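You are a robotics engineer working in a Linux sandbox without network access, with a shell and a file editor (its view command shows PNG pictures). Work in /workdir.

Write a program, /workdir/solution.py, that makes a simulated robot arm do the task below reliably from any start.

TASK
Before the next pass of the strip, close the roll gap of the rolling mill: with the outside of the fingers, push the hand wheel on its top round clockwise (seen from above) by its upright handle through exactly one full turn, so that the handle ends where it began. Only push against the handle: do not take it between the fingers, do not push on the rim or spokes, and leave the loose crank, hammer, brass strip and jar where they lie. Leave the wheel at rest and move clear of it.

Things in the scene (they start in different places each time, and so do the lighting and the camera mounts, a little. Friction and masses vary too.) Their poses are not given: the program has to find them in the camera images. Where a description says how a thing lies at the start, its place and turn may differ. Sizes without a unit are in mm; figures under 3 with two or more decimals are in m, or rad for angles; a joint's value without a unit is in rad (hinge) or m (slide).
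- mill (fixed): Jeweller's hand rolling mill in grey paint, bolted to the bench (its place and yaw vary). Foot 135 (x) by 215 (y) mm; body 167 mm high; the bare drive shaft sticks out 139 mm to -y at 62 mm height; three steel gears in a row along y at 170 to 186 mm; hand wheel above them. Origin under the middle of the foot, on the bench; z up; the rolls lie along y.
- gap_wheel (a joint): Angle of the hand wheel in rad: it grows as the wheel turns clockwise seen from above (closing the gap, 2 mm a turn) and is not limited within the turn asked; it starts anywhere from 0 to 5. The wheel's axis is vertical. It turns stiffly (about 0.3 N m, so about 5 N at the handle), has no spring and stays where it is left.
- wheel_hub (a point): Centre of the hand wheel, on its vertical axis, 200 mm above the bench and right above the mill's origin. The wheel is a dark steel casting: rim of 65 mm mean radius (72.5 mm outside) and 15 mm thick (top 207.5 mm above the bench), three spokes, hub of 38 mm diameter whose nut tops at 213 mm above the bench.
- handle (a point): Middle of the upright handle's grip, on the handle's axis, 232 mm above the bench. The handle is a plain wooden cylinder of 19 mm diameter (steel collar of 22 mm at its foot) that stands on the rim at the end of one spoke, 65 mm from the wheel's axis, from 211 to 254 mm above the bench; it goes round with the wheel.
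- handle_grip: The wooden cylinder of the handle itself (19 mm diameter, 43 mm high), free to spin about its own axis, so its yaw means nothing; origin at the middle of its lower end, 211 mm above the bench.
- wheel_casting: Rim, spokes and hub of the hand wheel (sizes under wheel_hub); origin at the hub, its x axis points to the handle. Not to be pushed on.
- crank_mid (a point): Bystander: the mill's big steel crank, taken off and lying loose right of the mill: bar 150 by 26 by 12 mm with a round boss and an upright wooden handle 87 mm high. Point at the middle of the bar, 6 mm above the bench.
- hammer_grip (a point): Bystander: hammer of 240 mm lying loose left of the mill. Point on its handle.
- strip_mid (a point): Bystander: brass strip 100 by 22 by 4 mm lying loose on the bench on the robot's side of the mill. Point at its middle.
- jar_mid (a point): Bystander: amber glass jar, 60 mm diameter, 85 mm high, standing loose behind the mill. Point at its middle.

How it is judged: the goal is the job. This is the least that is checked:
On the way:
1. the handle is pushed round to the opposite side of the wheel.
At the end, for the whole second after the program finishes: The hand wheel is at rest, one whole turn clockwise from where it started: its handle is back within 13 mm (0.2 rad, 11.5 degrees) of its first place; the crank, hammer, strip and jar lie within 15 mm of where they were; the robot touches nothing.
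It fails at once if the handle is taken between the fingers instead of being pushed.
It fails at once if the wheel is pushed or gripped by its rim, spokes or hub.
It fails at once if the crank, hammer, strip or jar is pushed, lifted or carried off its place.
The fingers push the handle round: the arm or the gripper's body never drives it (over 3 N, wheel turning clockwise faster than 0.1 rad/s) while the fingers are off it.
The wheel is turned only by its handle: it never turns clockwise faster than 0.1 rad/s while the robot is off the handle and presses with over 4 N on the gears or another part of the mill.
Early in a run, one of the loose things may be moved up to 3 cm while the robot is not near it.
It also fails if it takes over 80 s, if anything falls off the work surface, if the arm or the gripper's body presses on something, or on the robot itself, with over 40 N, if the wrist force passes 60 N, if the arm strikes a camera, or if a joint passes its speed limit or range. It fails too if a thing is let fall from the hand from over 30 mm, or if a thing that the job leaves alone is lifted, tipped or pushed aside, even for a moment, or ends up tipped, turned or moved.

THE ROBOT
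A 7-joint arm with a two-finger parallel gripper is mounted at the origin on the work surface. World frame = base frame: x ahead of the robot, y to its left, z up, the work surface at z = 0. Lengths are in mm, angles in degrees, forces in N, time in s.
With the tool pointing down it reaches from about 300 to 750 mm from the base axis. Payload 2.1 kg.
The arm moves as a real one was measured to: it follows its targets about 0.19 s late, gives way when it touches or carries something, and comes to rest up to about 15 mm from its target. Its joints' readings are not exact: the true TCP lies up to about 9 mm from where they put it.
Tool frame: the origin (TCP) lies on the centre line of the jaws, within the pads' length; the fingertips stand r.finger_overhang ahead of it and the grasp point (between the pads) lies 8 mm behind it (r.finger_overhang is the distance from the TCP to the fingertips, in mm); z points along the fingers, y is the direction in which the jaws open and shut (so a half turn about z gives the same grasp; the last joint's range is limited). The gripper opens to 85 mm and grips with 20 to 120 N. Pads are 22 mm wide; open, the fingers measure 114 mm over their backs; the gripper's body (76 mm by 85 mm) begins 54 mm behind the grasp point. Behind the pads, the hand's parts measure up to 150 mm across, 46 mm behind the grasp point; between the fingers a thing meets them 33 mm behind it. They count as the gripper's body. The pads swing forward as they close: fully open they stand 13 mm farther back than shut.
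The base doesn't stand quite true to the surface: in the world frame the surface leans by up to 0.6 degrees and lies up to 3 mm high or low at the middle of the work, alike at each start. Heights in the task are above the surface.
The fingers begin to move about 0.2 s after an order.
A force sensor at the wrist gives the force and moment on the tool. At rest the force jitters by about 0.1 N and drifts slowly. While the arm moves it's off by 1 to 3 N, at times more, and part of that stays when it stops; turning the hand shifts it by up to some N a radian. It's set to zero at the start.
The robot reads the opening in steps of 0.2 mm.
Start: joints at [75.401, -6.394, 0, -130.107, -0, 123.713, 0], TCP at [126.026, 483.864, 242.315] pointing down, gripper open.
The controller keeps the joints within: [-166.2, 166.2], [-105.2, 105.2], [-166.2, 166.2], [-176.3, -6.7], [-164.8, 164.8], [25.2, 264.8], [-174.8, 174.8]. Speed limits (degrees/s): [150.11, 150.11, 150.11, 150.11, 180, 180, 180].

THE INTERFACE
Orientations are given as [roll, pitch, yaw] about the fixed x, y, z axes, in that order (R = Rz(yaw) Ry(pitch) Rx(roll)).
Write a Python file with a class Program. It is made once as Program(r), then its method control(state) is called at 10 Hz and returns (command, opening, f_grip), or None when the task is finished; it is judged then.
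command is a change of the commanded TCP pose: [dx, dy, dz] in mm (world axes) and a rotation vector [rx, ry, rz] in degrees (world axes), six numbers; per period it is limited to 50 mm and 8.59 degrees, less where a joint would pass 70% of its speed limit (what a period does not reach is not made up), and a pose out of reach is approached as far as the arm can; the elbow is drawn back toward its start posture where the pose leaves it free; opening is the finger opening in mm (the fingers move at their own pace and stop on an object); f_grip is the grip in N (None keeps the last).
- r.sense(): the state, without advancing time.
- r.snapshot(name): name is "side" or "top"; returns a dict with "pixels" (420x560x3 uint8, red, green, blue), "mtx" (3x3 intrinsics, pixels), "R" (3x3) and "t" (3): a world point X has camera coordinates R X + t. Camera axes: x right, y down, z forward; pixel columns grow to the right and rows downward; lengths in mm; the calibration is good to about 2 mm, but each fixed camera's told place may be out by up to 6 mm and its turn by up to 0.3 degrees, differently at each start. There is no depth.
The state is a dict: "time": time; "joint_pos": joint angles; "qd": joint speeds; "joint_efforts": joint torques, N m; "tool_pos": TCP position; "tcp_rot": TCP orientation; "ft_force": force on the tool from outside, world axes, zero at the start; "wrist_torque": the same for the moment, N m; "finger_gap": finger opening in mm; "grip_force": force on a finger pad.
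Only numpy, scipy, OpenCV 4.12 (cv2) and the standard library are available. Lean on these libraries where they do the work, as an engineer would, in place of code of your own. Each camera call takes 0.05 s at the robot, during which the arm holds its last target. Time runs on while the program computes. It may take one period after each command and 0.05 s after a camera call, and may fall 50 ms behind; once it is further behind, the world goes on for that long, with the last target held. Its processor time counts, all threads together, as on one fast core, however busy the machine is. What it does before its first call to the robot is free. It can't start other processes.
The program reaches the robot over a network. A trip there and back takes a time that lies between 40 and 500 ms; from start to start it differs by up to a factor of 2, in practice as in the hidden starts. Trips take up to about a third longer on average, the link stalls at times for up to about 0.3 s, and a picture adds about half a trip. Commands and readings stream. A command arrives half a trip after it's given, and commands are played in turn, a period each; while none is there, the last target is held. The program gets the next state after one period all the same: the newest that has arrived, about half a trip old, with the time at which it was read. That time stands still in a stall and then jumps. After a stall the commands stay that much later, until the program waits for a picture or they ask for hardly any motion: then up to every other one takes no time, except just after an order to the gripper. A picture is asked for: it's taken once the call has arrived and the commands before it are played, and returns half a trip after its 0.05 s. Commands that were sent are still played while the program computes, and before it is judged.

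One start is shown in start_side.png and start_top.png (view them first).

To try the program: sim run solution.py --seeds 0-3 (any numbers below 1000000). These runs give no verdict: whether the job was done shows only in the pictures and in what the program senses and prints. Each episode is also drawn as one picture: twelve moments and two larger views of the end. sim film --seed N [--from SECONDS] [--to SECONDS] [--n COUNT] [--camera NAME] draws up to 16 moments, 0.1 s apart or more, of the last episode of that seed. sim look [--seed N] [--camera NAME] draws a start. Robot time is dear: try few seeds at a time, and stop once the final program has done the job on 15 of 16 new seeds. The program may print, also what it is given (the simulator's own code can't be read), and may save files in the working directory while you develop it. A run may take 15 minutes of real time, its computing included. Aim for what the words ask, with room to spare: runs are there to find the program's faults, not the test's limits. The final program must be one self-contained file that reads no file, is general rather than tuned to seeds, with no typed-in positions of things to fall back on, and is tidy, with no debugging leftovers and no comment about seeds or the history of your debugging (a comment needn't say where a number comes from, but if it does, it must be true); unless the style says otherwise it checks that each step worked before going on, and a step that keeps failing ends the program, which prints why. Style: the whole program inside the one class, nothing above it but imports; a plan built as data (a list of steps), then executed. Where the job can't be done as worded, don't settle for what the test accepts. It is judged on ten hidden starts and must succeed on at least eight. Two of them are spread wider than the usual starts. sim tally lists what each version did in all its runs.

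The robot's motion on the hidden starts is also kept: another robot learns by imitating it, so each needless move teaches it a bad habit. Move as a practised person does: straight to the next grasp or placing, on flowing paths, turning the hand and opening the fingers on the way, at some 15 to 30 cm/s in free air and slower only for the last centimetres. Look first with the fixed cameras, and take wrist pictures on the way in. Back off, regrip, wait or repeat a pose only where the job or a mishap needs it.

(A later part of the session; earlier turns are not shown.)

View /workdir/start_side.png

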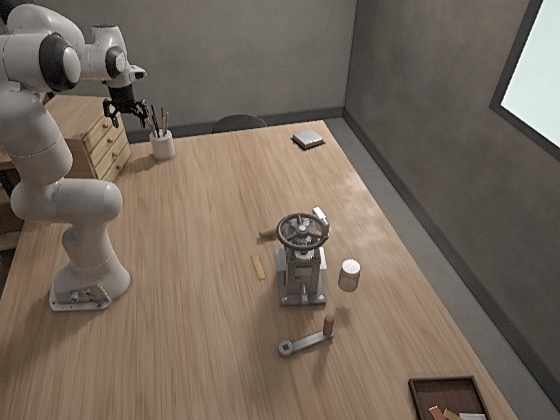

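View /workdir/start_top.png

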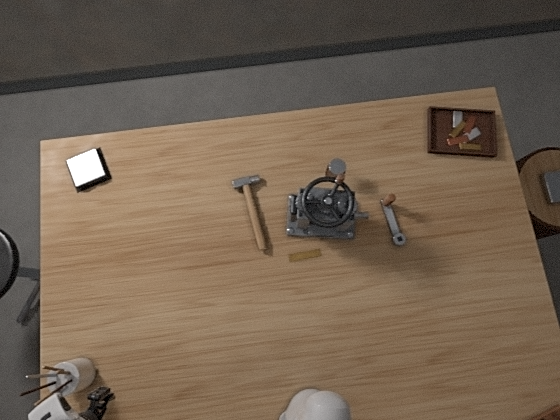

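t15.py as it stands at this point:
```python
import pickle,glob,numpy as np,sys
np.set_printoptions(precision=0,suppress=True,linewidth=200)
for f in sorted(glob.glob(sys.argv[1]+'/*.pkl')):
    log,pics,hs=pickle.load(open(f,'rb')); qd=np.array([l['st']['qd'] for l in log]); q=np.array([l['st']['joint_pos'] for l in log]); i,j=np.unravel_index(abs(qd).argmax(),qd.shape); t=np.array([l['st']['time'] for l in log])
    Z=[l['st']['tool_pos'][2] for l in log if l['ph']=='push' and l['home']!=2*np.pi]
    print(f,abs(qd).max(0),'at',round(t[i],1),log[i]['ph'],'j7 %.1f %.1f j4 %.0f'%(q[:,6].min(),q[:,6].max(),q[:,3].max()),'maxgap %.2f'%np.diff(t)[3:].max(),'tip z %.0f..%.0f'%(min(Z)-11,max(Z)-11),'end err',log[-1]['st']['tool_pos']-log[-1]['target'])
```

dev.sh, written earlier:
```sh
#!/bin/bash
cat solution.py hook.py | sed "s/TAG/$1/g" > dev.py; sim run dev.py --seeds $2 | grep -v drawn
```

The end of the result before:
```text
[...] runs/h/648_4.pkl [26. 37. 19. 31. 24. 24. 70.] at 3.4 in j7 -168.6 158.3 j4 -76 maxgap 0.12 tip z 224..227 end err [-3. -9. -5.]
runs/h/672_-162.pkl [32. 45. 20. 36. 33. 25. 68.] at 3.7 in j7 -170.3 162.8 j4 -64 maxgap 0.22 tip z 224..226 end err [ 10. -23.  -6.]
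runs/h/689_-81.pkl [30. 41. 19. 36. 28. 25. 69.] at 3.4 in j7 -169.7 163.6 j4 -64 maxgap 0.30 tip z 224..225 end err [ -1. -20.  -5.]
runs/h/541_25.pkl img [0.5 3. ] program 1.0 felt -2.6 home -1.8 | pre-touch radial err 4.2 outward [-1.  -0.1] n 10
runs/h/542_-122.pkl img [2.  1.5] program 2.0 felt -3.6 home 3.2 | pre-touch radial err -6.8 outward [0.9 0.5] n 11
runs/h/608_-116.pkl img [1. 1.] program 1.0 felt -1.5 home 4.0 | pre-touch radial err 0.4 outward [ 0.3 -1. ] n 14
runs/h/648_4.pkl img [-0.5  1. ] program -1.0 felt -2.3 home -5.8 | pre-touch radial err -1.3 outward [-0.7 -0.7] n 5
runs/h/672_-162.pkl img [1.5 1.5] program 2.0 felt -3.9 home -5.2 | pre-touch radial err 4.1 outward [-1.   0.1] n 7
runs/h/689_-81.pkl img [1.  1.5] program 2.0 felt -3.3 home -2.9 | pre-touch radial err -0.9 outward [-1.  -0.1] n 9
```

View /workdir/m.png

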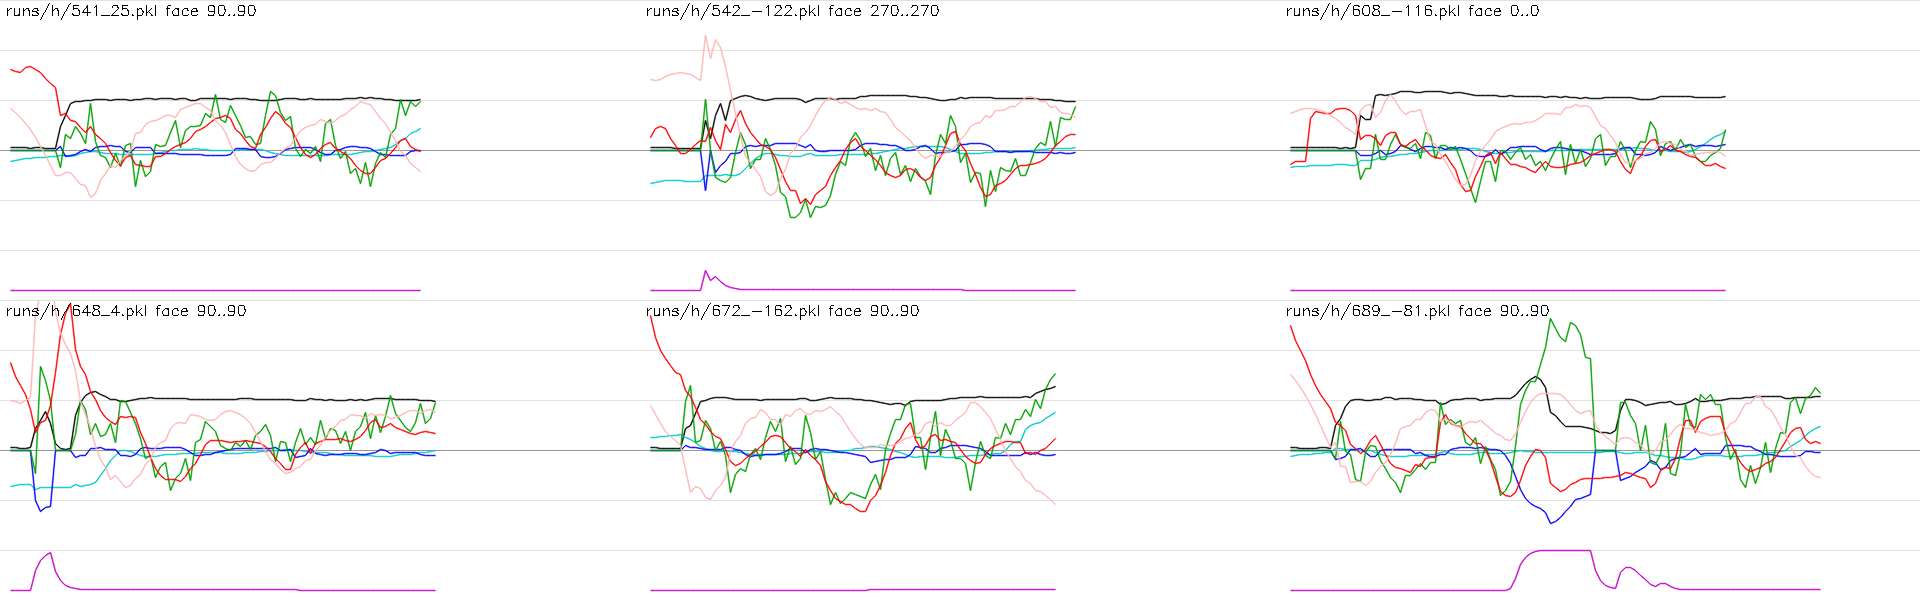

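```bash
cd /workdir && sed -n 1,290p solution.py; python3 -m pyflakes solution.py 2>&1 | head
```

```text
import cv2
import numpy as np
from scipy import interpolate, ndimage, optimize
from scipy.spatial.transform import Rotation


class Program:
    """Pushes the mill's hand wheel one turn clockwise with the outside of the shut fingers.

    The fixed cameras find the wheel and its handle. The hand circles the hub and turns with the
    wheel, so that one flat side of the shut fingers keeps facing the handle: the arm is soft, and
    the handle would roll off their corners. The wrist moment tells where the handle bears on the
    fingers, which re-centres the circle and measures the turn. The cameras confirm the result.

    Units are mm, N, s and rad. A "bearing" runs anticlockwise from +x; an "angle" runs clockwise
    round the hub from where the handle was first seen.
    """

    class StepFailed(Exception):
        """A step did not have the effect it should have."""

    PERIOD = 0.1
    FULL_TURN, QUARTER_TURN = 2 * np.pi, np.pi / 2
    MAX_FAILURES = 4
    LAST_START = 60.0           # no new push is begun later than this

    # The wheel
    HUB_Z = 200.0
    RIM_RADIUS, RIM_HALF = 65.0, 7.5
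    HANDLE_RADIUS, HANDLE_FOOT, HANDLE_TOP = 9.5, 211.0, 254.0
    WHEEL_DRAG = 5.0            # force at the handle, until it has been felt

    # The hand
    GRIP = 60.0
    PADS, BACKS = (11.0, 7.5), (6.0, 14.0)  # half sizes of the shut fingers in tool x and y
    FLEX = 0.7                  # mm the fingers yield per N along tool y
    LEVER = 255.0               # from the wrist sensor to where the handle bears
    WEIGHT_MOMENT = 65.0        # N mm from the hand's off-centre weight

    # The arm, as measured. Pairs are (away from the base, to the left).
    FINGER_ERROR = (-2.8, 8.2)  # where the fingers are, from where the joint readings put them
    LEAN_ERROR = (-2.4, 4.1)    # the part of that which comes from the hand leaning
    LANDING_ERROR = (-3.0, 0.0)     # where the hand comes down, from its target
    GIVE = 2.2                  # mm the hand yields per N
    SAG = 4.0                   # the hand hangs this far below its target
    STICTION = np.radians(0.7)  # the hand comes to rest this far round short of its target
    WRIST_RANGE = np.radians(166)   # hand yaw either side of the arm's own bearing
    REACH_CENTRE = (88.0, 64.0)     # (out, up): the upright hand reaches 719 mm from here
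    EASY_REACH = 680.0          # from there, with the elbow still well bent
    MAX_ROTATION = np.radians(8.5)  # in one period

    # The motion
    TIP_Z = 227.0               # fingertips while pushing: above the rim, well down the handle
    RUN_UP = np.radians(25)     # a push starts this far before the handle
    ASKEW_FIRST, ASKEW_LAST = np.radians([30, 45])  # slant allowed at the two ends of a sweep
    TRAVEL_SPEED, TRAVEL_ACCEL = 280.0, 350.0
    YAW_RATE = np.radians(80)
    TOUCH_RATE, TURN_RATE, TURN_ACCEL = np.radians([28, 55, 55])
    FREE_FORCE, TOUCH_FORCE, BUMP_FORCE, MAX_FORCE = 0.8, 2.0, 12.0, 20.0
    FELT_TOLERANCE, SEEN_TOLERANCE = np.radians([4, 9])

    def __init__(self, r):
        self.r = r
        self.state = r.sense()
        self.fresh = True           # whether the state is newer than the last one
        self.target = np.array(self.state["tool_pos"], float)
        self.yaw = self.start_yaw = np.radians(self.state["tcp_rot"][2])
        self.attitude = self._attitude(self.target, self.yaw)
        self.outline = self._finger_outline()

        # What is known of the wheel
        self.hubs_seen = {}         # hub (x, y) as each camera places it
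        self.first_bearing = None   # of the handle in the first pictures
        self.hub = None             # hub (x, y) as the arm must aim for it
        self.bias = np.zeros(2)     # of the moment about the tool's axis, by hand yaw
        self.spread = np.diag([3.5, 3.5, 10, 10]) ** 2  # covariance of hub and bias
        self.turned = 0.0           # angle at which the handle was last seen or felt
        self.drag = self.WHEEL_DRAG

        # The push under way
        self.angle = 0.0            # angle to which the hand's target takes the handle
        self.landing_angle = 0.0
        self.rate = 0.0
        self.facing = 0.0           # direction in the tool frame of the side that pushes
        self.first_touch = None     # (handle position, angle seen) when the fingers met it
        self.off_centre = 0.0       # how far outward the fingers are from centred on the handle
        self.cornered = 0.0         # 0: the handle is on the flat, 1: it is round a corner
        self.headway = None         # (angle turned, time) when the wheel last moved on

        self.routine = self._execute()

    def control(self, state):
        self.state, self.fresh = state, state["time"] > self.state["time"]
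        pose = next(self.routine, None)
        if pose is None:
            return None
        target, yaw = pose
        rotation = (self._attitude(target, yaw) * self.attitude.inv()).as_rotvec()
        rotation /= max(1.0, np.linalg.norm(rotation) / self.MAX_ROTATION)
        command = np.r_[target - self.target, np.degrees(rotation)]
        self.target, self.yaw = target, yaw
        self.attitude = Rotation.from_rotvec(rotation) * self.attitude
        return command, 0.0, self.GRIP

    # ---------------------------------------------------------------- the plan

    def _execute(self):
        """Looks, plans what is left of the turn and runs the plan, until the turn is seen whole."""
        failures = 0
        while failures < self.MAX_FAILURES:
            name = "look"
            try:
                self._look()
                report = f"the wheel has turned {np.degrees(self.turned):.0f} degrees clockwise"
                if abs(self.turned - self.FULL_TURN) <= self.SEEN_TOLERANCE:
                    print(f"done: {report}")
                    return
                if self.turned > self.FULL_TURN or self.state["time"] > self.LAST_START:
                    print(f"giving up at {self.state['time']:.0f} s: {report}")
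                    return
                for name, action, *arguments in self._plan():
                    yield from action(*arguments)
            except self.StepFailed as failure:
                print(f"{name} failed: {failure}")
                failures += 1
                if name not in ("look", "withdraw"):
                    yield from self._retreat()
        print("giving up: too many failed steps")

    def _plan(self):
        """The steps, as (name, action, arguments...), that finish the turn from where it stands.

        The last joint has less than a whole turn of travel. One sweep does if some side of the
        fingers is then not too far askew at its ends; otherwise the side is changed half way.
        """
        sides = self.QUARTER_TURN * np.arange(-8, 9)
        half_way = (self.turned + self.FULL_TURN) / 2 - np.radians(25)

        def one_sweep_excess(side):
            return max(abs(self._askew(self.turned, side)) - self.ASKEW_FIRST,
                       abs(self._askew(self.FULL_TURN, side)) - self.ASKEW_LAST)

        def two_sweep_askew(side):
            return (abs(self._askew(self.turned, side))
                    + abs(self._askew(self.FULL_TURN, side + self.QUARTER_TURN)))

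        facing, pushes = min(sides, key=one_sweep_excess), [("push home", self._push_home)]
        if one_sweep_excess(facing) > 0:
            facing = min(sides, key=two_sweep_askew)
            pushes = [("push half way", self._push_past, half_way),
                      ("change side", self._change_side), *pushes]
        return [("approach", self._approach, facing), *pushes, ("withdraw", self._withdraw)]

    # ---------------------------------------------------------------- the steps

    def _look(self):
        """Finds the wheel in both fixed cameras; once it is known, reads how far it has turned."""
        views = self._pictures()
        if self.first_bearing is not None:
            seen = self.first_bearing - self._find_handle(views)
            self.turned += self._wrap(seen - self.turned)
            return
        self.hubs_seen = {name: self._find_hub(view) for name, view in views.items()}
        top, side = self.hubs_seen["top"], self.hubs_seen["side"]
        if np.linalg.norm(top - side) > 35:
            raise self.StepFailed("the cameras disagree on where the wheel is")
        self.hub = (top + side) / 2 - self.FINGER_ERROR @ self._arm_axes(top)
        self.first_bearing = self._find_handle(views)

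    def _approach(self, facing):
        """Swings over the wheel and down behind the handle, shutting and turning the hand."""
        self.facing, self.first_touch, self.off_centre, self.cornered = facing, None, 0.0, 0.0
        self.angle = self.landing_angle = self.turned - self.RUN_UP
        self.rate = self.TOUCH_RATE
        entry, yaw = self._push_pose(self.angle)
        behind, _ = self._push_pose(self.angle - np.radians(14))
        over = behind + [0, 0, 105]
        rise = self.target + 0.1 * (over - self.target)
        rise[2] = max(over[2] - 30, self.target[2])
        for pose in self._follow([self.target, rise, over, over, over, behind, entry], yaw,
                                 end_speed=self.rate * self.RIM_RADIUS):
            if np.linalg.norm(self.state["ft_force"]) > self.BUMP_FORCE:
                raise self.StepFailed("the hand met something on the way")
            self._read_wrist()
            yield pose
        if self.state["finger_gap"] > 3:
            raise self.StepFailed("the fingers did not shut")
        self.headway = self.turned, self.state["time"]

    def _push_past(self, angle):
        """Pushes the handle on past this angle without slowing down."""
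        while self.angle < angle:
            yield self._advance(np.inf)

    def _change_side(self):
        """Eases the push and turns the wrist back, rolling the next side on to the handle."""
        ramp = 0.7
        periods = np.ceil((self.QUARTER_TURN / self.YAW_RATE + ramp) / self.PERIOD)
        times = (np.arange(periods) + 0.5) * self.PERIOD
        pace = np.clip(np.minimum(times, times[::-1]) / ramp, 0, 1)
        for share, askew in zip(pace, self.QUARTER_TURN * np.cumsum(pace) / pace.sum()):
            self._feel()
            self.angle += (1 - share) * self.rate * self.PERIOD
            slant = np.radians(np.interp(np.degrees(askew), [0, 20, 70, 90], [0, 20, -20, 0]))
            load = np.interp(np.degrees(askew), [8, 28, 62, 82], [1, -0.3, -0.3, 1])
            yield (self._push_target(self.angle, slant, load),
                   self._square_yaw(self.angle, self.facing) + askew)
        self.facing += self.QUARTER_TURN

    def _push_home(self):
        """Pushes the handle on until it is felt to be back where it began."""
        overtime = 0.0
        while True:
            to_go = self._home_angle() + self.STICTION - self.angle
            if to_go < np.radians(0.5):
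                if self.first_touch and self.turned > self.FULL_TURN - self.FELT_TOLERANCE:
                    return
                overtime += self.PERIOD
                to_go = np.radians(0.7) if overtime > 0.6 else 0.0  # let the arm catch up first
            yield self._advance(to_go)

    def _withdraw(self):
        yield from self._retreat()
        if self.state["tool_pos"][2] < self.HANDLE_TOP + 40:
            raise self.StepFailed("the hand did not get clear of the wheel")

    # ---------------------------------------------------------------- motion

    def _advance(self, to_go):
        """The next pose round the circle, braking so as to stop within this angle.

        While the handle is round a corner of the fingers, the push slows and slackens, and the
        target falls back level with the handle so that the hand can slide in behind it again.
        """
        contact = self._feel()
        if contact:
            on_fingers, along = contact
            edge = self._unit(self.facing + self.QUARTER_TURN)
            squareness = along @ self._unit(self.facing)
            cornered = np.interp(squareness, np.cos(np.radians([30, 10])), [1, 0])
            self.cornered += 0.5 * (cornered - self.cornered)
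            self.off_centre += 0.4 * (on_fingers @ edge - self.off_centre)
        elif self.fresh:
            self.cornered *= 0.5
        self._check_headway()

        limit = (1 - self.cornered) * (self.TURN_RATE if self.first_touch else self.TOUCH_RATE)
        braking = np.sqrt(1.4 * self.TURN_ACCEL * to_go)
        self.rate = min(self.rate + self.TURN_ACCEL * self.PERIOD, limit, braking)
        lead = max(0.0, self.angle - self.turned - self._home_angle() + self.FULL_TURN)
        self.angle += min(self.rate * self.PERIOD, to_go) - 0.15 * self.cornered ** 2 * lead
        return self._push_pose(self.angle)

    def _check_headway(self):
        turned, since = self.headway
        if self.turned > turned + np.radians(10):
            self.headway = self.turned, self.state["time"]
        elif self.state["time"] > since + 5:
            raise self.StepFailed("the wheel makes no headway")

    def _attitude(self, target, yaw):
        """The hand's turn from pointing down: this yaw, and an outward tilt at long reach."""
        reach = np.linalg.norm(np.r_[np.linalg.norm(target[:2]), target[2]] - self.REACH_CENTRE)
        tilt = max(0.0, reach - self.EASY_REACH) / 350
        _, left = self._arm_axes(target[:2])
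        return Rotation.from_rotvec(-tilt * np.r_[left, 0]) * Rotation.from_euler("z", yaw)

    def _square_yaw(self, angle, facing):
        """The yaw that puts this side of the fingers square to the handle's way at this angle."""
        return self.first_bearing - angle - self.QUARTER_TURN + facing

    def _askew(self, angle, facing):
        """How far anticlockwise of square the last joint's range keeps the hand at this angle."""
        hand = self.hub + self.RIM_RADIUS * self._unit(self.first_bearing - angle + np.radians(18))
        wrist = self._square_yaw(angle, facing) - self._bearing(hand)
        return np.clip(wrist, -self.WRIST_RANGE, self.WRIST_RANGE) - wrist

    def _push_pose(self, angle):
        askew = self._askew(angle, self.facing)
        return (self._push_target(angle, askew, load=1 - self.cornered),
                self._square_yaw(angle, self.facing) + askew)

    def _push_target(self, angle, slant, load):
        """The target that centres a side, so slanted, on the handle with this share of the push."""
        bearing = self.first_bearing - angle
        give = load * self.GIVE * self.drag / np.cos(min(abs(slant), self.ASKEW_LAST))
        standoff = self.PADS[0] + self.HANDLE_RADIUS - give
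        # Lag and joint friction draw the hand off its path in a repeatable way: in where it lands
        # and, once it is under way, in a ripple round the circle.
        landing = np.interp(np.degrees(angle - self.landing_angle), [33, 73], [1, 0])
```

```bash
cd /workdir && cat solution.py hook.py | sed "s/TAG/tilt/g; s/EASY_REACH = 680.0/EASY_REACH = 640.0/" > dev.py; sim run dev.py --seeds 208,120 | grep -v drawn; python3 t15.py runs/tilt; python3 truth.py runs/tilt; python3 an.py runs/tilt
```

View /workdir/m.png

```text
seed 208: ran (18.13 s)
  peaks (forces smoothed over 0.04 s; joint_speed as a share of its limit): {'wrist_N': 6.98, 'joint_speed': 0.42}
  printed:
    hub [711. 130.] steps 3 bearing 107 facing 180 askew -16..12
    push end felt 356.6 t 14.0 hub shift [ 3.1 -6.9] bias [-1.  1.] drag 4.9
    done: the wheel has turned 355 degrees clockwise
seed 120: ran (19.31 s)
  peaks (forces smoothed over 0.04 s; joint_speed as a share of its limit): {'wrist_N': 6.07, 'joint_speed': 0.39}
  printed:
    hub [ 692. -125.] steps 5 bearing 214 facing 0 askew 0..0
    push end felt 356.2 t 15.1 hub shift [ 6.8 -1.5] bias [-4.  1.] drag 4.8
    done: the wheel has turned 362 degrees clockwise
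2 run
runs/tilt/695_-116.pkl [40. 45. 18. 49. 29. 23. 70.] at 10.3 push j7 -169.8 145.3 j4 -77 maxgap 0.24 tip z 225..228 end err [ 6. -9. -5.]
runs/tilt/699_134.pkl [27. 32. 18. 38. 14. 23. 76.] at 2.8 in j7 -168.1 163.3 j4 -76 maxgap 0.28 tip z 227..231 end err [ -9. -30.  -3.]
runs/tilt/695_-116.pkl img [1. 1.] program 2.0 felt -3.8 home 4.0 | pre-touch radial err -3.3 outward [-0.5 -0.9] n 13
runs/tilt/699_134.pkl img [-1.  -0.5] program -5.0 felt -3.4 home -9.0 | pre-touch radial err 7.0 outward [-0.5  0.9] n 6
```

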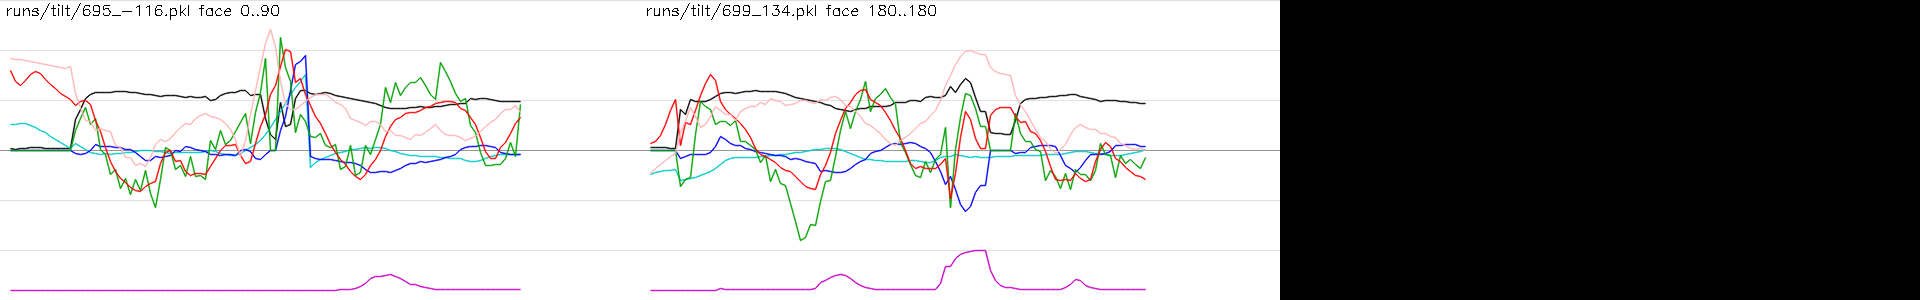

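```bash
cd /workdir && sim run solution.py --seeds 40-47
```

```text
seed 40: ran (17.12 s)
  peaks (forces smoothed over 0.04 s; joint_speed as a share of its limit): {'wrist_N': 5.56, 'joint_speed': 0.42}
  printed:
    done: the wheel has turned 355 degrees clockwise
seed 41: ran (18.41 s)
  peaks (forces smoothed over 0.04 s; joint_speed as a share of its limit): {'wrist_N': 5.81, 'joint_speed': 0.4}
  printed:
    done: the wheel has turned 352 degrees clockwise
seed 42: ran (17.12 s)
  peaks (forces smoothed over 0.04 s; joint_speed as a share of its limit): {'wrist_N': 5.63, 'joint_speed': 0.38}
  printed:
    done: the wheel has turned 362 degrees clockwise
seed 43: ran (19.39 s)
  peaks (forces smoothed over 0.04 s; joint_speed as a share of its limit): {'wrist_N': 5.55, 'joint_speed': 0.39}
  printed:
    done: the wheel has turned 362 degrees clockwise
seed 44: ran (16.78 s)
  peaks (forces smoothed over 0.04 s; joint_speed as a share of its limit): {'wrist_N': 5.66, 'joint_speed': 0.37}
  printed:
    done: the wheel has turned 359 degrees clockwise
seed 45: ran (18.39 s)
  peaks (forces smoothed over 0.04 s; joint_speed as a share of its limit): {'wrist_N': 5.62, 'joint_speed': 0.4}
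  printed:
    done: the wheel has turned 362 degrees clockwise
seed 46: ran (20.05 s)
  peaks (forces smoothed over 0.04 s; joint_speed as a share of its limit): {'wrist_N': 7.84, 'joint_speed': 0.38}
  printed:
    done: the wheel has turned 360 degrees clockwise
seed 47: ran (16.01 s)
  peaks (forces smoothed over 0.04 s; joint_speed as a share of its limit): {'wrist_N': 6.54, 'joint_speed': 0.45}
  printed:
    done: the wheel has turned 359 degrees clockwise
seed 40 drawn, picture: /workdir/pics/film_92_40.png
seed 41 drawn, picture: /workdir/pics/film_92_41.png
seed 42 drawn, picture: /workdir/pics/film_92_42.png
seed 43 drawn, picture: /workdir/pics/film_92_43.png
seed 44 drawn, picture: /workdir/pics/film_92_44.png
seed 45 drawn, picture: /workdir/pics/film_92_45.png
seed 46 drawn, picture: /workdir/pics/film_92_46.png
seed 47 drawn, picture: /workdir/pics/film_92_47.png
8 run
```

```bash
cd /workdir && ./dev.sh i 40,41; python3 truth.py runs/i; cp m.png m2.png; for f in runs/i/*.pkl; do python3 an.py $f | sed -n '1p;6,20p'; python3 an.py $f | tail -8; done; cat truth.py
```

View /workdir/m2.png

```text
seed 40: ran (17.12 s)
  peaks (forces smoothed over 0.04 s; joint_speed as a share of its limit): {'wrist_N': 5.56, 'joint_speed': 0.42}
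  printed:
    hub [567.  38.] steps 5 bearing 130 facing 90 askew 0..0
    push end felt 356.5 t 13.2 hub shift [ 2.4 -9.1] bias [1. 5.] drag 5.0
    done: the wheel has turned 355 degrees clockwise
seed 41: ran (18.41 s)
  peaks (forces smoothed over 0.04 s; joint_speed as a share of its limit): {'wrist_N': 5.81, 'joint_speed': 0.4}
  printed:
    hub [717.  39.] steps 5 bearing 135 facing 90 askew 0..0
    push end felt 356.5 t 14.1 hub shift [ 7.  -7.4] bias [-2.  2.] drag 5.0
    done: the wheel has turned 352 degrees clockwise
2 run
runs/i/555_40.pkl img [-5.5 -4. ] program -5.0 felt -3.5 home -4.7 | pre-touch radial err 6.6 outward [-0.9  0.5] n 8
runs/i/710_50.pkl img [-4.5  1. ] program -8.0 felt -3.5 home -11.6 | pre-touch radial err 6.5 outward [-0.9  0.4] n 8
t turned angle F gam n off e ecmd z offc j7 dc dc cornered Fz
 [   4.     0.   -11.     0.2   22.5 -139.3   -4.8   -0.9   -6.1  240.4    0.  -143.3    1.     1.1    0.    -0.3]
 [   4.2    0.    -8.2    0.2   20.3 -139.1   -6.6   -0.4   -6.   240.1    0.  -141.1    1.     1.1    0.     0.5]
 [   4.2    0.    -5.4    0.1   17.8 -138.9    1.2    0.2   -5.9  240.2    0.  -138.5    1.     1.1    0.    -0. ]
 [   4.3    0.    -2.6    0.1   15.1 -150.9   -7.     0.6   -5.7  240.4    0.  -135.8    1.     1.1    0.     1.2]
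 [   4.5    0.     0.8    4.3    6.3    4.6    1.6   -1.5   -8.   240.5    1.5 -132.9    2.5   -0.4    0.     3.6]
 [   4.5    0.2    4.7    3.9    3.9    4.2   -2.7   -2.7   -6.5  240.6    0.5 -130.4    2.     0.1    0.     2.3]
 [   4.6    0.     9.1    4.8    0.9    2.9   -4.2   -4.2   -4.8  240.6   -0.8 -127.7    1.7    0.4    0.     2. ]
 [   4.8    1.6   14.1    5.    -0.7    3.7   -5.6   -5.5   -3.   240.6   -2.1 -124.5    1.6    0.5    0.     1.5]
 [   4.8    4.5   19.6    5.    -1.3    2.4   -6.9   -6.3   -0.7  240.6   -3.5 -121.2    1.6    0.8    0.     1.6]
 [   5.     8.6   25.1    5.    -1.2   -3.9   -4.1   -5.3    1.   240.6   -4.3 -117.3    1.6    0.9    0.     0.4]
 [   5.    13.3   30.6    5.    -0.9   -4.    -3.6   -4.8    2.4  240.6   -4.6 -112.7    1.6    0.9    0.     1.2]
 [   5.2   18.4   36.1    5.    -0.3   -4.3   -2.    -3.7    3.3  240.6   -4.1 -107.5    1.5    0.7    0.     0.9]
 [   5.2   23.8   41.6    5.     0.3   -4.6    0.1   -2.     3.5  240.6   -3.1 -102.1    1.2    0.3    0.     2.8]
 [   5.3   29.5   47.1    5.    -0.1   -3.9   -0.4   -0.5    4.6  240.6   -2.6  -96.5    1.7    0.9    0.     2.5]
 [   5.5   35.1   52.6    4.9   -0.1   -3.5    1.5    0.8    4.7  240.5   -1.5  -91.     1.7    0.9    0.     1.7]
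 [  12.4  344.7  353.4    4.7   -2.5   -2.    -0.5    0.7   -1.1  239.1   -0.9  128.5   -0.1    0.2    0.     0.6]
 [  12.5  346.4  354.8    4.7   -3.6   -0.6   -0.3    0.6   -1.1  239.1   -0.6  131.7   -0.1    0.2    0.    -0.3]
 [  12.7  348.6  355.7    4.8   -4.4    4.1   -0.6   -0.4   -1.4  239.1    0.   135.    -0.1    0.2    0.     0.9]
 [  12.7  350.6  355.7    4.8   -4.5    3.9    0.5   -0.5   -1.8  239.1    0.9  137.3   -0.     0.     0.     1.4]
 [  12.8  352.9  355.7    4.7   -4.2    3.9   -1.5   -0.7   -1.7  239.1    0.5  139.7   -0.     0.     0.     1.8]
 [  12.9  354.6  355.7    4.7   -4.     4.2   -2.1   -1.1   -1.5  239.1    0.1  141.3   -0.     0.     0.     1.3]
 [  13.   355.7  355.7    4.6   -3.7    3.9   -1.6   -1.2   -1.5  239.1   -0.   142.1   -0.     0.     0.     1.5]
 [  13.2  356.5  355.7    4.6   -3.3    4.5   -2.6   -1.6   -1.4  239.1   -0.4  142.6    0.     0.     0.     1. ]]
t turned angle F gam n off e ecmd z offc j7 dc dc cornered Fz
 [   4.6    0.   -11.     0.2   23.6 -115.7   -8.1    4.5   -2.6  244.7    0.  -159.2   -3.6   -0.6    0.    -0.3]
 [   4.7    0.    -8.2    0.2   23.9 -105.6   -3.3    4.4   -2.8  241.1    0.  -159.3   -3.6   -0.6    0.    -0.4]
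 [   4.8    0.    -5.4    0.2   23.   -91.8   -3.4    4.5   -3.1  239.8    0.  -158.2   -3.6   -0.6    0.     0.3]
 [   4.9    0.    -2.6    0.2   21.   -87.2   -8.8    5.1   -3.2  239.2    0.  -156.    -3.6   -0.6    0.     0.7]
 [   5.     0.     0.8    2.5    8.9   -2.2    2.7    4.2   -3.1  239.1    0.6 -153.1   -3.9   -0.4    0.    -0. ]
 [   5.1   -0.3    4.7    3.6    6.     1.4    0.5    3.1   -3.2  239.     0.8 -150.5   -3.9   -0.4    0.     0.6]
 [   5.2   -0.8    9.1    4.8    3.     1.1    1.1    2.2   -3.9  239.1    1.1 -147.8   -3.2   -0.9    0.     1.4]
 [   5.3   -0.4   14.1    5.     0.6    0.4    0.     1.7   -3.2  239.1    0.7 -144.8   -3.1   -1.     0.     0.8]
 [   5.4    1.6   19.6    5.    -0.5    0.5   -0.2    1.4   -2.3  239.1    0.5 -141.5   -3.    -1.1    0.     0.4]
 [   5.5    4.4   25.1    5.1   -1.     1.3   -3.2    1.    -0.2  239.1   -0.7 -138.4   -3.    -0.4    0.     1.9]
 [   5.6    8.1   30.6    5.1   -0.7    1.2   -1.8    0.6    0.8  239.1   -0.9 -134.6   -3.    -0.4    0.     1.6]
 [   5.7   12.2   36.1    5.1    0.2    1.4   -1.2   -0.1    1.1  239.    -0.7 -130.6   -3.2   -0.9    0.     0.9]
 [   5.8   16.5   41.6    5.1    0.5    1.    -2.3   -0.7    1.8  239.    -1.1 -126.2   -3.3   -1.     0.     0.8]
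 [   5.9   20.1   47.1    5.1    0.7    1.1   -1.8   -1.1    1.9  239.1   -1.1 -122.    -3.6   -1.5    0.     1. ]
 [   6.    25.    52.6    5.1   -0.4   -3.3   -1.7   -0.5    2.6  239.1   -1.8 -116.1   -3.2   -1.     0.     0.5]
 [  13.3  345.8  348.8    4.7   -0.    -3.8    0.3   -1.6   -0.5  234.6   -0.8  111.2   -0.1    0.2    0.     0.6]
 [  13.4  348.4  348.8    4.6   -0.7   -3.5   -1.6   -1.4   -0.2  234.6   -1.5  114.7   -0.1    0.2    0.     1.3]
 [  13.5  350.6  348.8    4.6   -1.7   -3.5   -0.6   -1.2   -0.3  234.6   -1.5  118.1   -0.1    0.2    0.     1. ]
 [  13.6  351.8  348.8    4.6   -2.5   -3.7    2.1   -1.    -0.7  234.6   -0.5  120.4   -0.     0.     0.     1.1]
 [  13.7  353.   348.8    4.7   -3.1   -3.6   -0.7   -0.9   -0.6  234.7   -1.1  122.3   -0.     0.     0.     0.7]
 [  13.8  354.3  348.8    4.6   -3.6   -3.6   -0.5   -0.6   -0.5  234.7   -1.3  124.2   -0.     0.     0.    -0.1]
 [  13.9  355.4  348.8    4.6   -3.7   -3.8    0.2   -0.2   -0.5  234.7   -1.2  125.5    0.    -0.     0.    -0.3]
 [  14.   356.5  349.4    4.6   -3.2   -3.2   -0.     0.2   -0.6  234.6   -1.2  126.2    0.     0.     0.    -0.3]]
import pickle,glob,numpy as np,sys,cv2
from solution import Program as P
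from scipy import optimize
np.set_printoptions(precision=1,suppress=True,linewidth=200)
T=[]
for f in sorted(glob.glob(sys.argv[1]+'/*.pkl')):
    log,pics,hs=pickle.load(open(f,'rb')); fb=float(log[-1]['first_bearing']); out=[]; row=[]
    for cam in('top','side'):
        a,b=pics[0][cam],pics[-1][cam]; c=hs[cam]
        im=[cv2.GaussianBlur(np.log(v['pixels'].astype('f4')+10),(0,0),.7) for v in(a,b)]
        g=np.arange(-12,12.1,2); U,V=[x.ravel()[None] for x in np.meshgrid(g,g)]; z=np.arange(222,255,6.)[:,None]
        def pts(t):
            h=c+65*P._unit(fb-t); return np.stack(np.broadcast_arrays(h[0]+U,h[1]+V,z),-1)
        A=P._sample(a,im[0],pts(0)); A=A-A.mean((0,1)); ts=np.radians(np.arange(-15,15.1,.5)); s=[]
        for t in ts:
            B=P._sample(b,im[1],pts(t));B=B-B.mean((0,1)); s.append((A*B).sum()/np.sqrt((A*A).sum()*(B*B).sum()))
        out.append(np.degrees(ts[np.argmax(s)]))
        for v in(a,b):
            p=(np.r_[c,215]@v['R'].T+v['t'])@v['mtx'].T;u=p[:2]/p[2];k=3.5
            row.append(cv2.warpAffine(v['pixels'],np.array([[k,0,115-k*u[0]],[0,k,115-k*u[1]]]),(230,230),flags=cv2.INTER_CUBIC))
    L=[l for l in log if l['ph']=='push']; i0=[i for i,l in enumerate(L) if abs(l['home']-2*np.pi)>1e-9][0]
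    pre=L[i0-1]; tg=(L[max(i0-5,0)]['target']+L[max(i0-6,0)]['target'])[:2]/2; h=pre['st']['tool_pos'][:2]; o=(h-pre['hub'])/np.linalg.norm(h-pre['hub']); trav=(pre['hub']-[126,484]);trav/=np.linalg.norm(trav)
    print(f,'img',np.array(out),'program %.1f'%(np.degrees(log[-1]['turned'])-360),'felt %.1f'%(np.degrees(L[-1]['turned'])-360),'home %.1f'%(np.degrees(L[-1]['home'])-360),'| pre-touch radial err %.1f'%(np.linalg.norm(h-pre['hub'])-np.linalg.norm(tg-pre['hub'])),'outward',P._arm_axes(h)@o,'n',i0)
    T.append(np.hstack(row))
if len(T)%2:T.append(T[0]*0)
cv2.imwrite('m.png',np.hstack([np.vstack(T[::2]),np.vstack(T[1::2])])[...,::-1])
```

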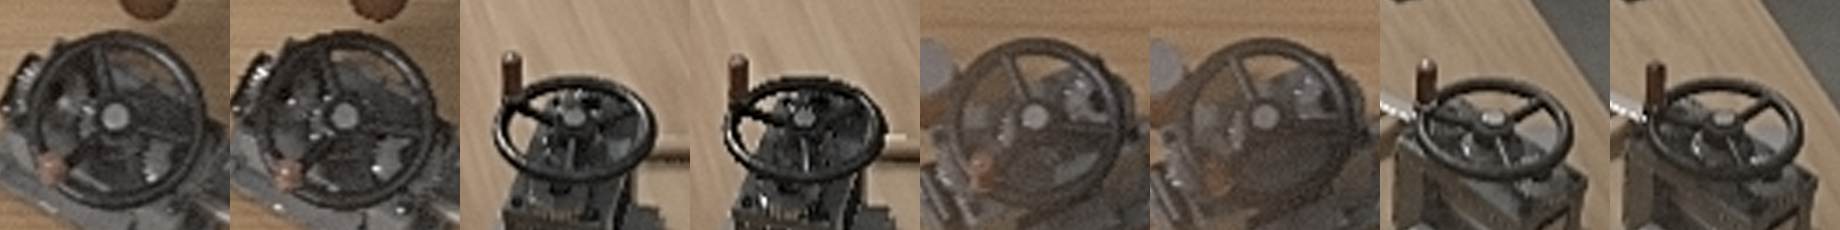

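```bash
cd /workdir && sim run solution.py --seeds 48-55 | grep -v drawn; sim tally | tail -40; ls -t pics | head -8
```

```text
seed 48: ran (17.78 s)
  peaks (forces smoothed over 0.04 s; joint_speed as a share of its limit): {'wrist_N': 5.51, 'joint_speed': 0.41}
  printed:
    done: the wheel has turned 365 degrees clockwise
seed 49: ran (17.24 s, 0.05 s of it while the program computed)
  peaks (forces smoothed over 0.04 s; joint_speed as a share of its limit): {'wrist_N': 6.26, 'joint_speed': 0.39}
  printed:
    done: the wheel has turned 362 degrees clockwise
seed 50: ran (18.1 s)
  peaks (forces smoothed over 0.04 s; joint_speed as a share of its limit): {'wrist_N': 5.69, 'joint_speed': 0.41}
  printed:
    done: the wheel has turned 358 degrees clockwise
seed 51: ran (16.27 s)
  peaks (forces smoothed over 0.04 s; joint_speed as a share of its limit): {'wrist_N': 5.96, 'joint_speed': 0.38}
  printed:
    done: the wheel has turned 358 degrees clockwise
seed 52: ran (17.78 s)
  peaks (forces smoothed over 0.04 s; joint_speed as a share of its limit): {'wrist_N': 7.63, 'joint_speed': 0.36}
  printed:
    done: the wheel has turned 364 degrees clockwise
seed 53: ran (17.14 s)
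  peaks (forces smoothed over 0.04 s; joint_speed as a share of its limit): {'wrist_N': 6.34, 'joint_speed': 0.43}
  printed:
    done: the wheel has turned 363 degrees clockwise
seed 54: ran (16.36 s, 0.06 s of it while the program computed)
  peaks (forces smoothed over 0.04 s; joint_speed as a share of its limit): {'wrist_N': 5.97, 'joint_speed': 0.42}
  printed:
    done: the wheel has turned 361 degrees clockwise
seed 55: ran (17.53 s)
  peaks (forces smoothed over 0.04 s; joint_speed as a share of its limit): {'wrist_N': 5.52, 'joint_speed': 0.41}
  printed:
    done: the wheel has turned 368 degrees clockwise
8 run
versions 1-7: 35 runs
version 8, dev.py: 9 runs, on seeds 0-8; peak wrist force 25 N, highest fall 0 mm, largest shift of a thing to be left alone 0 mm
version 9, dev.py: 9 runs, on seeds 0-8; peak wrist force 7 N, highest fall 0 mm, largest shift of a thing to be left alone 0 mm
version 10, dev.py: 12 runs, on seeds 9-20; peak wrist force 8 N, highest fall 0 mm, largest shift of a thing to be left alone 0 mm
version 11, dev.py: 2 runs, on seeds 9-10; peak wrist force 10 N, highest fall 0 mm, largest shift of a thing to be left alone 0 mm
version 12, dev.py: 2 runs, on seeds 9-10; peak wrist force 10 N, highest fall 0 mm, largest shift of a thing to be left alone 0 mm
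version 13, dev.py: 4 runs, on seeds 101,120,202,208; peak wrist force 18 N, highest fall 0 mm, largest shift of a thing to be left alone 0 mm
version 14, dev.py: 2 runs, on seeds 101,208; peak wrist force 8 N, highest fall 0 mm, largest shift of a thing to be left alone 0 mm
version 15, dev.py: 1 runs, on seeds 9; peak wrist force 6 N, highest fall 0 mm, largest shift of a thing to be left alone 0 mm
version 16, dev.py: 6 runs, on seeds 21-26; peak wrist force 7 N, highest fall 0 mm, largest shift of a thing to be left alone 0 mm
version 17, dev.py: 2 runs, on seeds 120,208; peak wrist force 7 N, highest fall 0 mm, largest shift of a thing to be left alone 0 mm
version 18, solution.py as it stands: 16 runs, on seeds 40-55; peak wrist force 8 N, highest fall 0 mm, largest shift of a thing to be left alone 0 mm
version 19, dev.py: 2 runs, on seeds 40-41; peak wrist force 6 N, highest fall 0 mm, largest shift of a thing to be left alone 0 mm
film_102_55.png
film_102_54.png
film_102_53.png
film_102_52.png
film_102_51.png
film_102_50.png
film_102_49.png
film_102_48.png
```

```bash
cd /workdir && ./dev.sh j 55; python3 truth.py runs/j; python3 an.py runs/j/*.pkl | sed -n '1p;6,22p'
```

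View /workdir/pics/film_102_55.png

```text
seed 55: ran (17.53 s)
  peaks (forces smoothed over 0.04 s; joint_speed as a share of its limit): {'wrist_N': 5.52, 'joint_speed': 0.41}
  printed:
    hub [549. 124.] steps 5 bearing 212 facing 0 askew 0..0
    push end felt 358.6 t 13.2 hub shift [10.3 -9. ] bias [-8. -4.] drag 5.1
    done: the wheel has turned 368 degrees clockwise
1 run
runs/j/541_127.pkl img [3.5 2. ] program 8.0 felt -1.4 home 0.3 | pre-touch radial err -0.1 outward [-0.6 -0.8] n 8
t turned angle F gam n off e ecmd z offc j7 dc dc cornered Fz
 [   4.1    0.   -11.     0.3   22.3  -39.8   -3.9    3.2    1.9  237.3    0.  -135.9   -5.7    1.7    0.    -0.1]
 [   4.2    0.    -8.2    0.3   19.8  -41.8    4.     2.7    2.2  236.6    0.  -133.2   -5.7    1.7    0.     0.4]
 [   4.3    0.    -5.4    0.3   17.4  -58.7    0.6    2.2    2.5  236.7    0.  -130.6   -5.7    1.7    0.     0.6]
 [   4.4    0.    -2.6    0.2   14.7  -68.7    0.3    1.7    2.8  237.1    0.  -127.6   -5.7    1.7    0.    -0.3]
 [   4.5    0.     0.8    6.5    7.7    3.7    2.9    0.1   -1.   237.6    1.5 -124.3   -2.8    3.8    0.    -1.4]
 [   4.6    0.1    4.7    3.1    4.9   -6.5    5.3    1.4   -1.   237.5    1.9 -121.4   -2.8    3.8    0.     0. ]
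 [   4.7    0.2    9.1    4.7    2.6   -0.5    3.6    0.6   -1.2  237.5    2.3 -118.9   -2.4    4.1    0.     0.1]
 [   4.8    0.8   14.1    5.6   -0.2    3.5    0.3   -0.7   -0.1  237.5    1.9 -115.5   -2.5    4.     0.     0.3]
 [   4.9    3.2   19.6    5.7   -1.5    2.    -1.2   -2.     1.1  237.6    0.8 -111.5   -2.6    4.     0.    -1.4]
 [   5.     7.2   25.1    5.7   -0.9    2.    -1.7   -3.7    1.4  237.6   -0.  -107.1   -2.     3.7    0.     0. ]
 [   5.1   12.    30.6    5.7   -0.1    1.5   -4.    -4.7    2.2  237.6   -1.5 -102.5   -1.9    3.6    0.     1.1]
 [   5.2   17.9   36.1    5.6    0.5   -2.1   -4.4   -4.2    3.3  237.6   -3.   -96.9   -2.3    4.     0.     0.9]
 [   5.3   24.    41.6    5.5    2.5   -4.4   -1.3   -3.3    2.7  237.6   -2.9  -91.    -1.5    3.     0.     0.7]
 [   5.4   29.9   47.1    5.5    4.    -5.2   -0.3   -2.6    2.   237.6   -2.6  -84.9   -0.9    2.1    0.    -1. ]
 [   5.5   35.7   52.6    5.4    4.6   -4.8   -0.7   -2.     1.3  237.7   -2.5  -78.7   -0.7    1.8    0.    -0.6]
 [   5.6   41.2   58.1    5.3    5.1   -4.5    0.4   -1.4    0.4  237.7   -1.9  -72.6   -0.4    1.4    0.    -0.2]
 [   5.7   45.9   63.6    5.1    4.4   -5.2    0.    -0.7    0.1  237.8   -1.8  -66.5   -0.5    1.5    0.    -1.8]
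```

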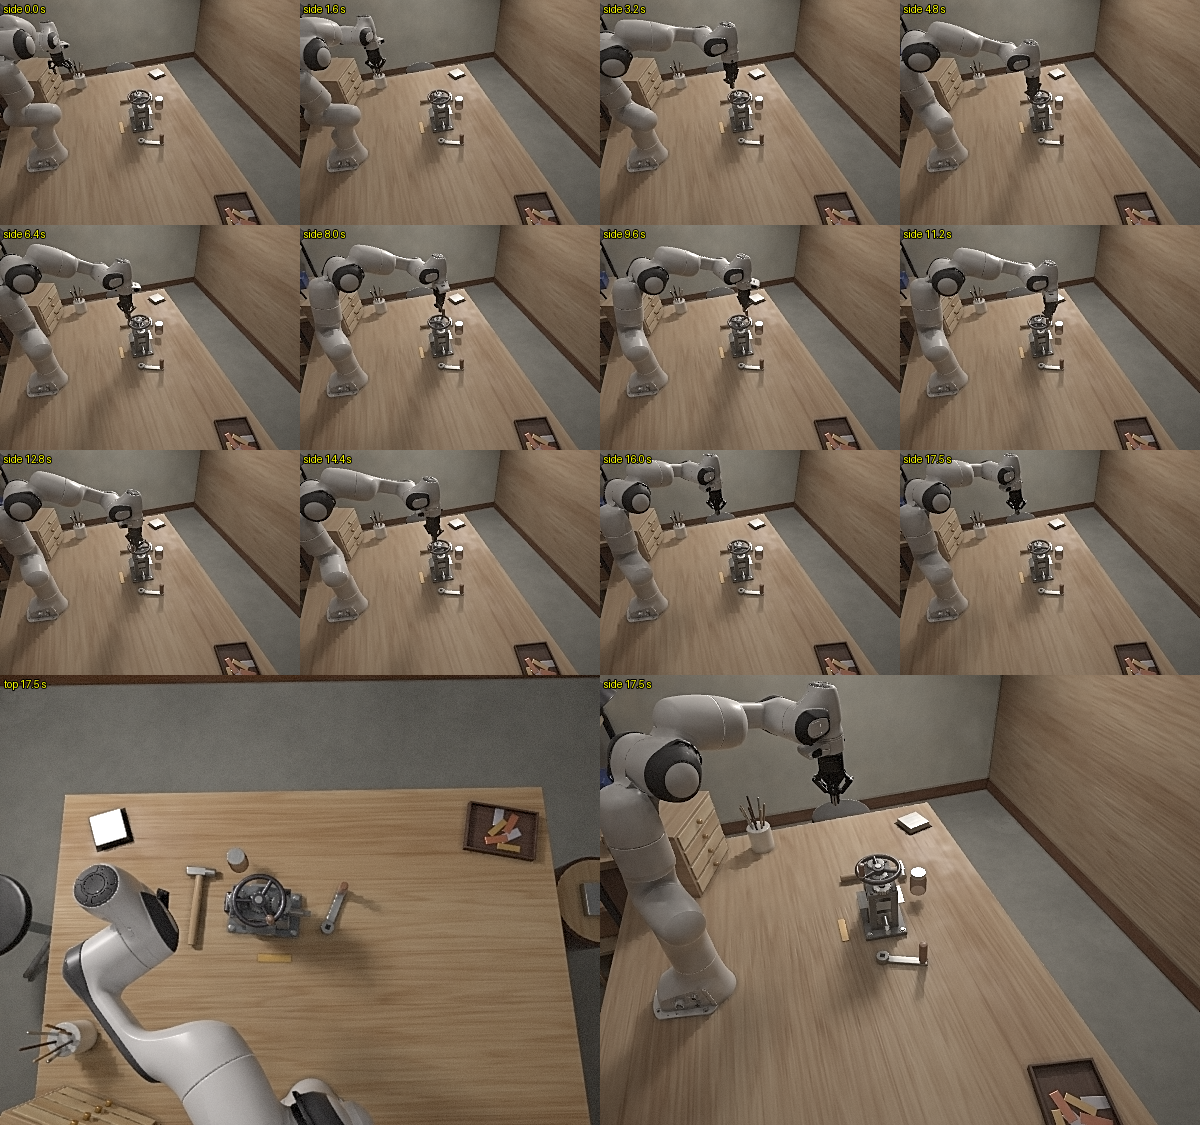

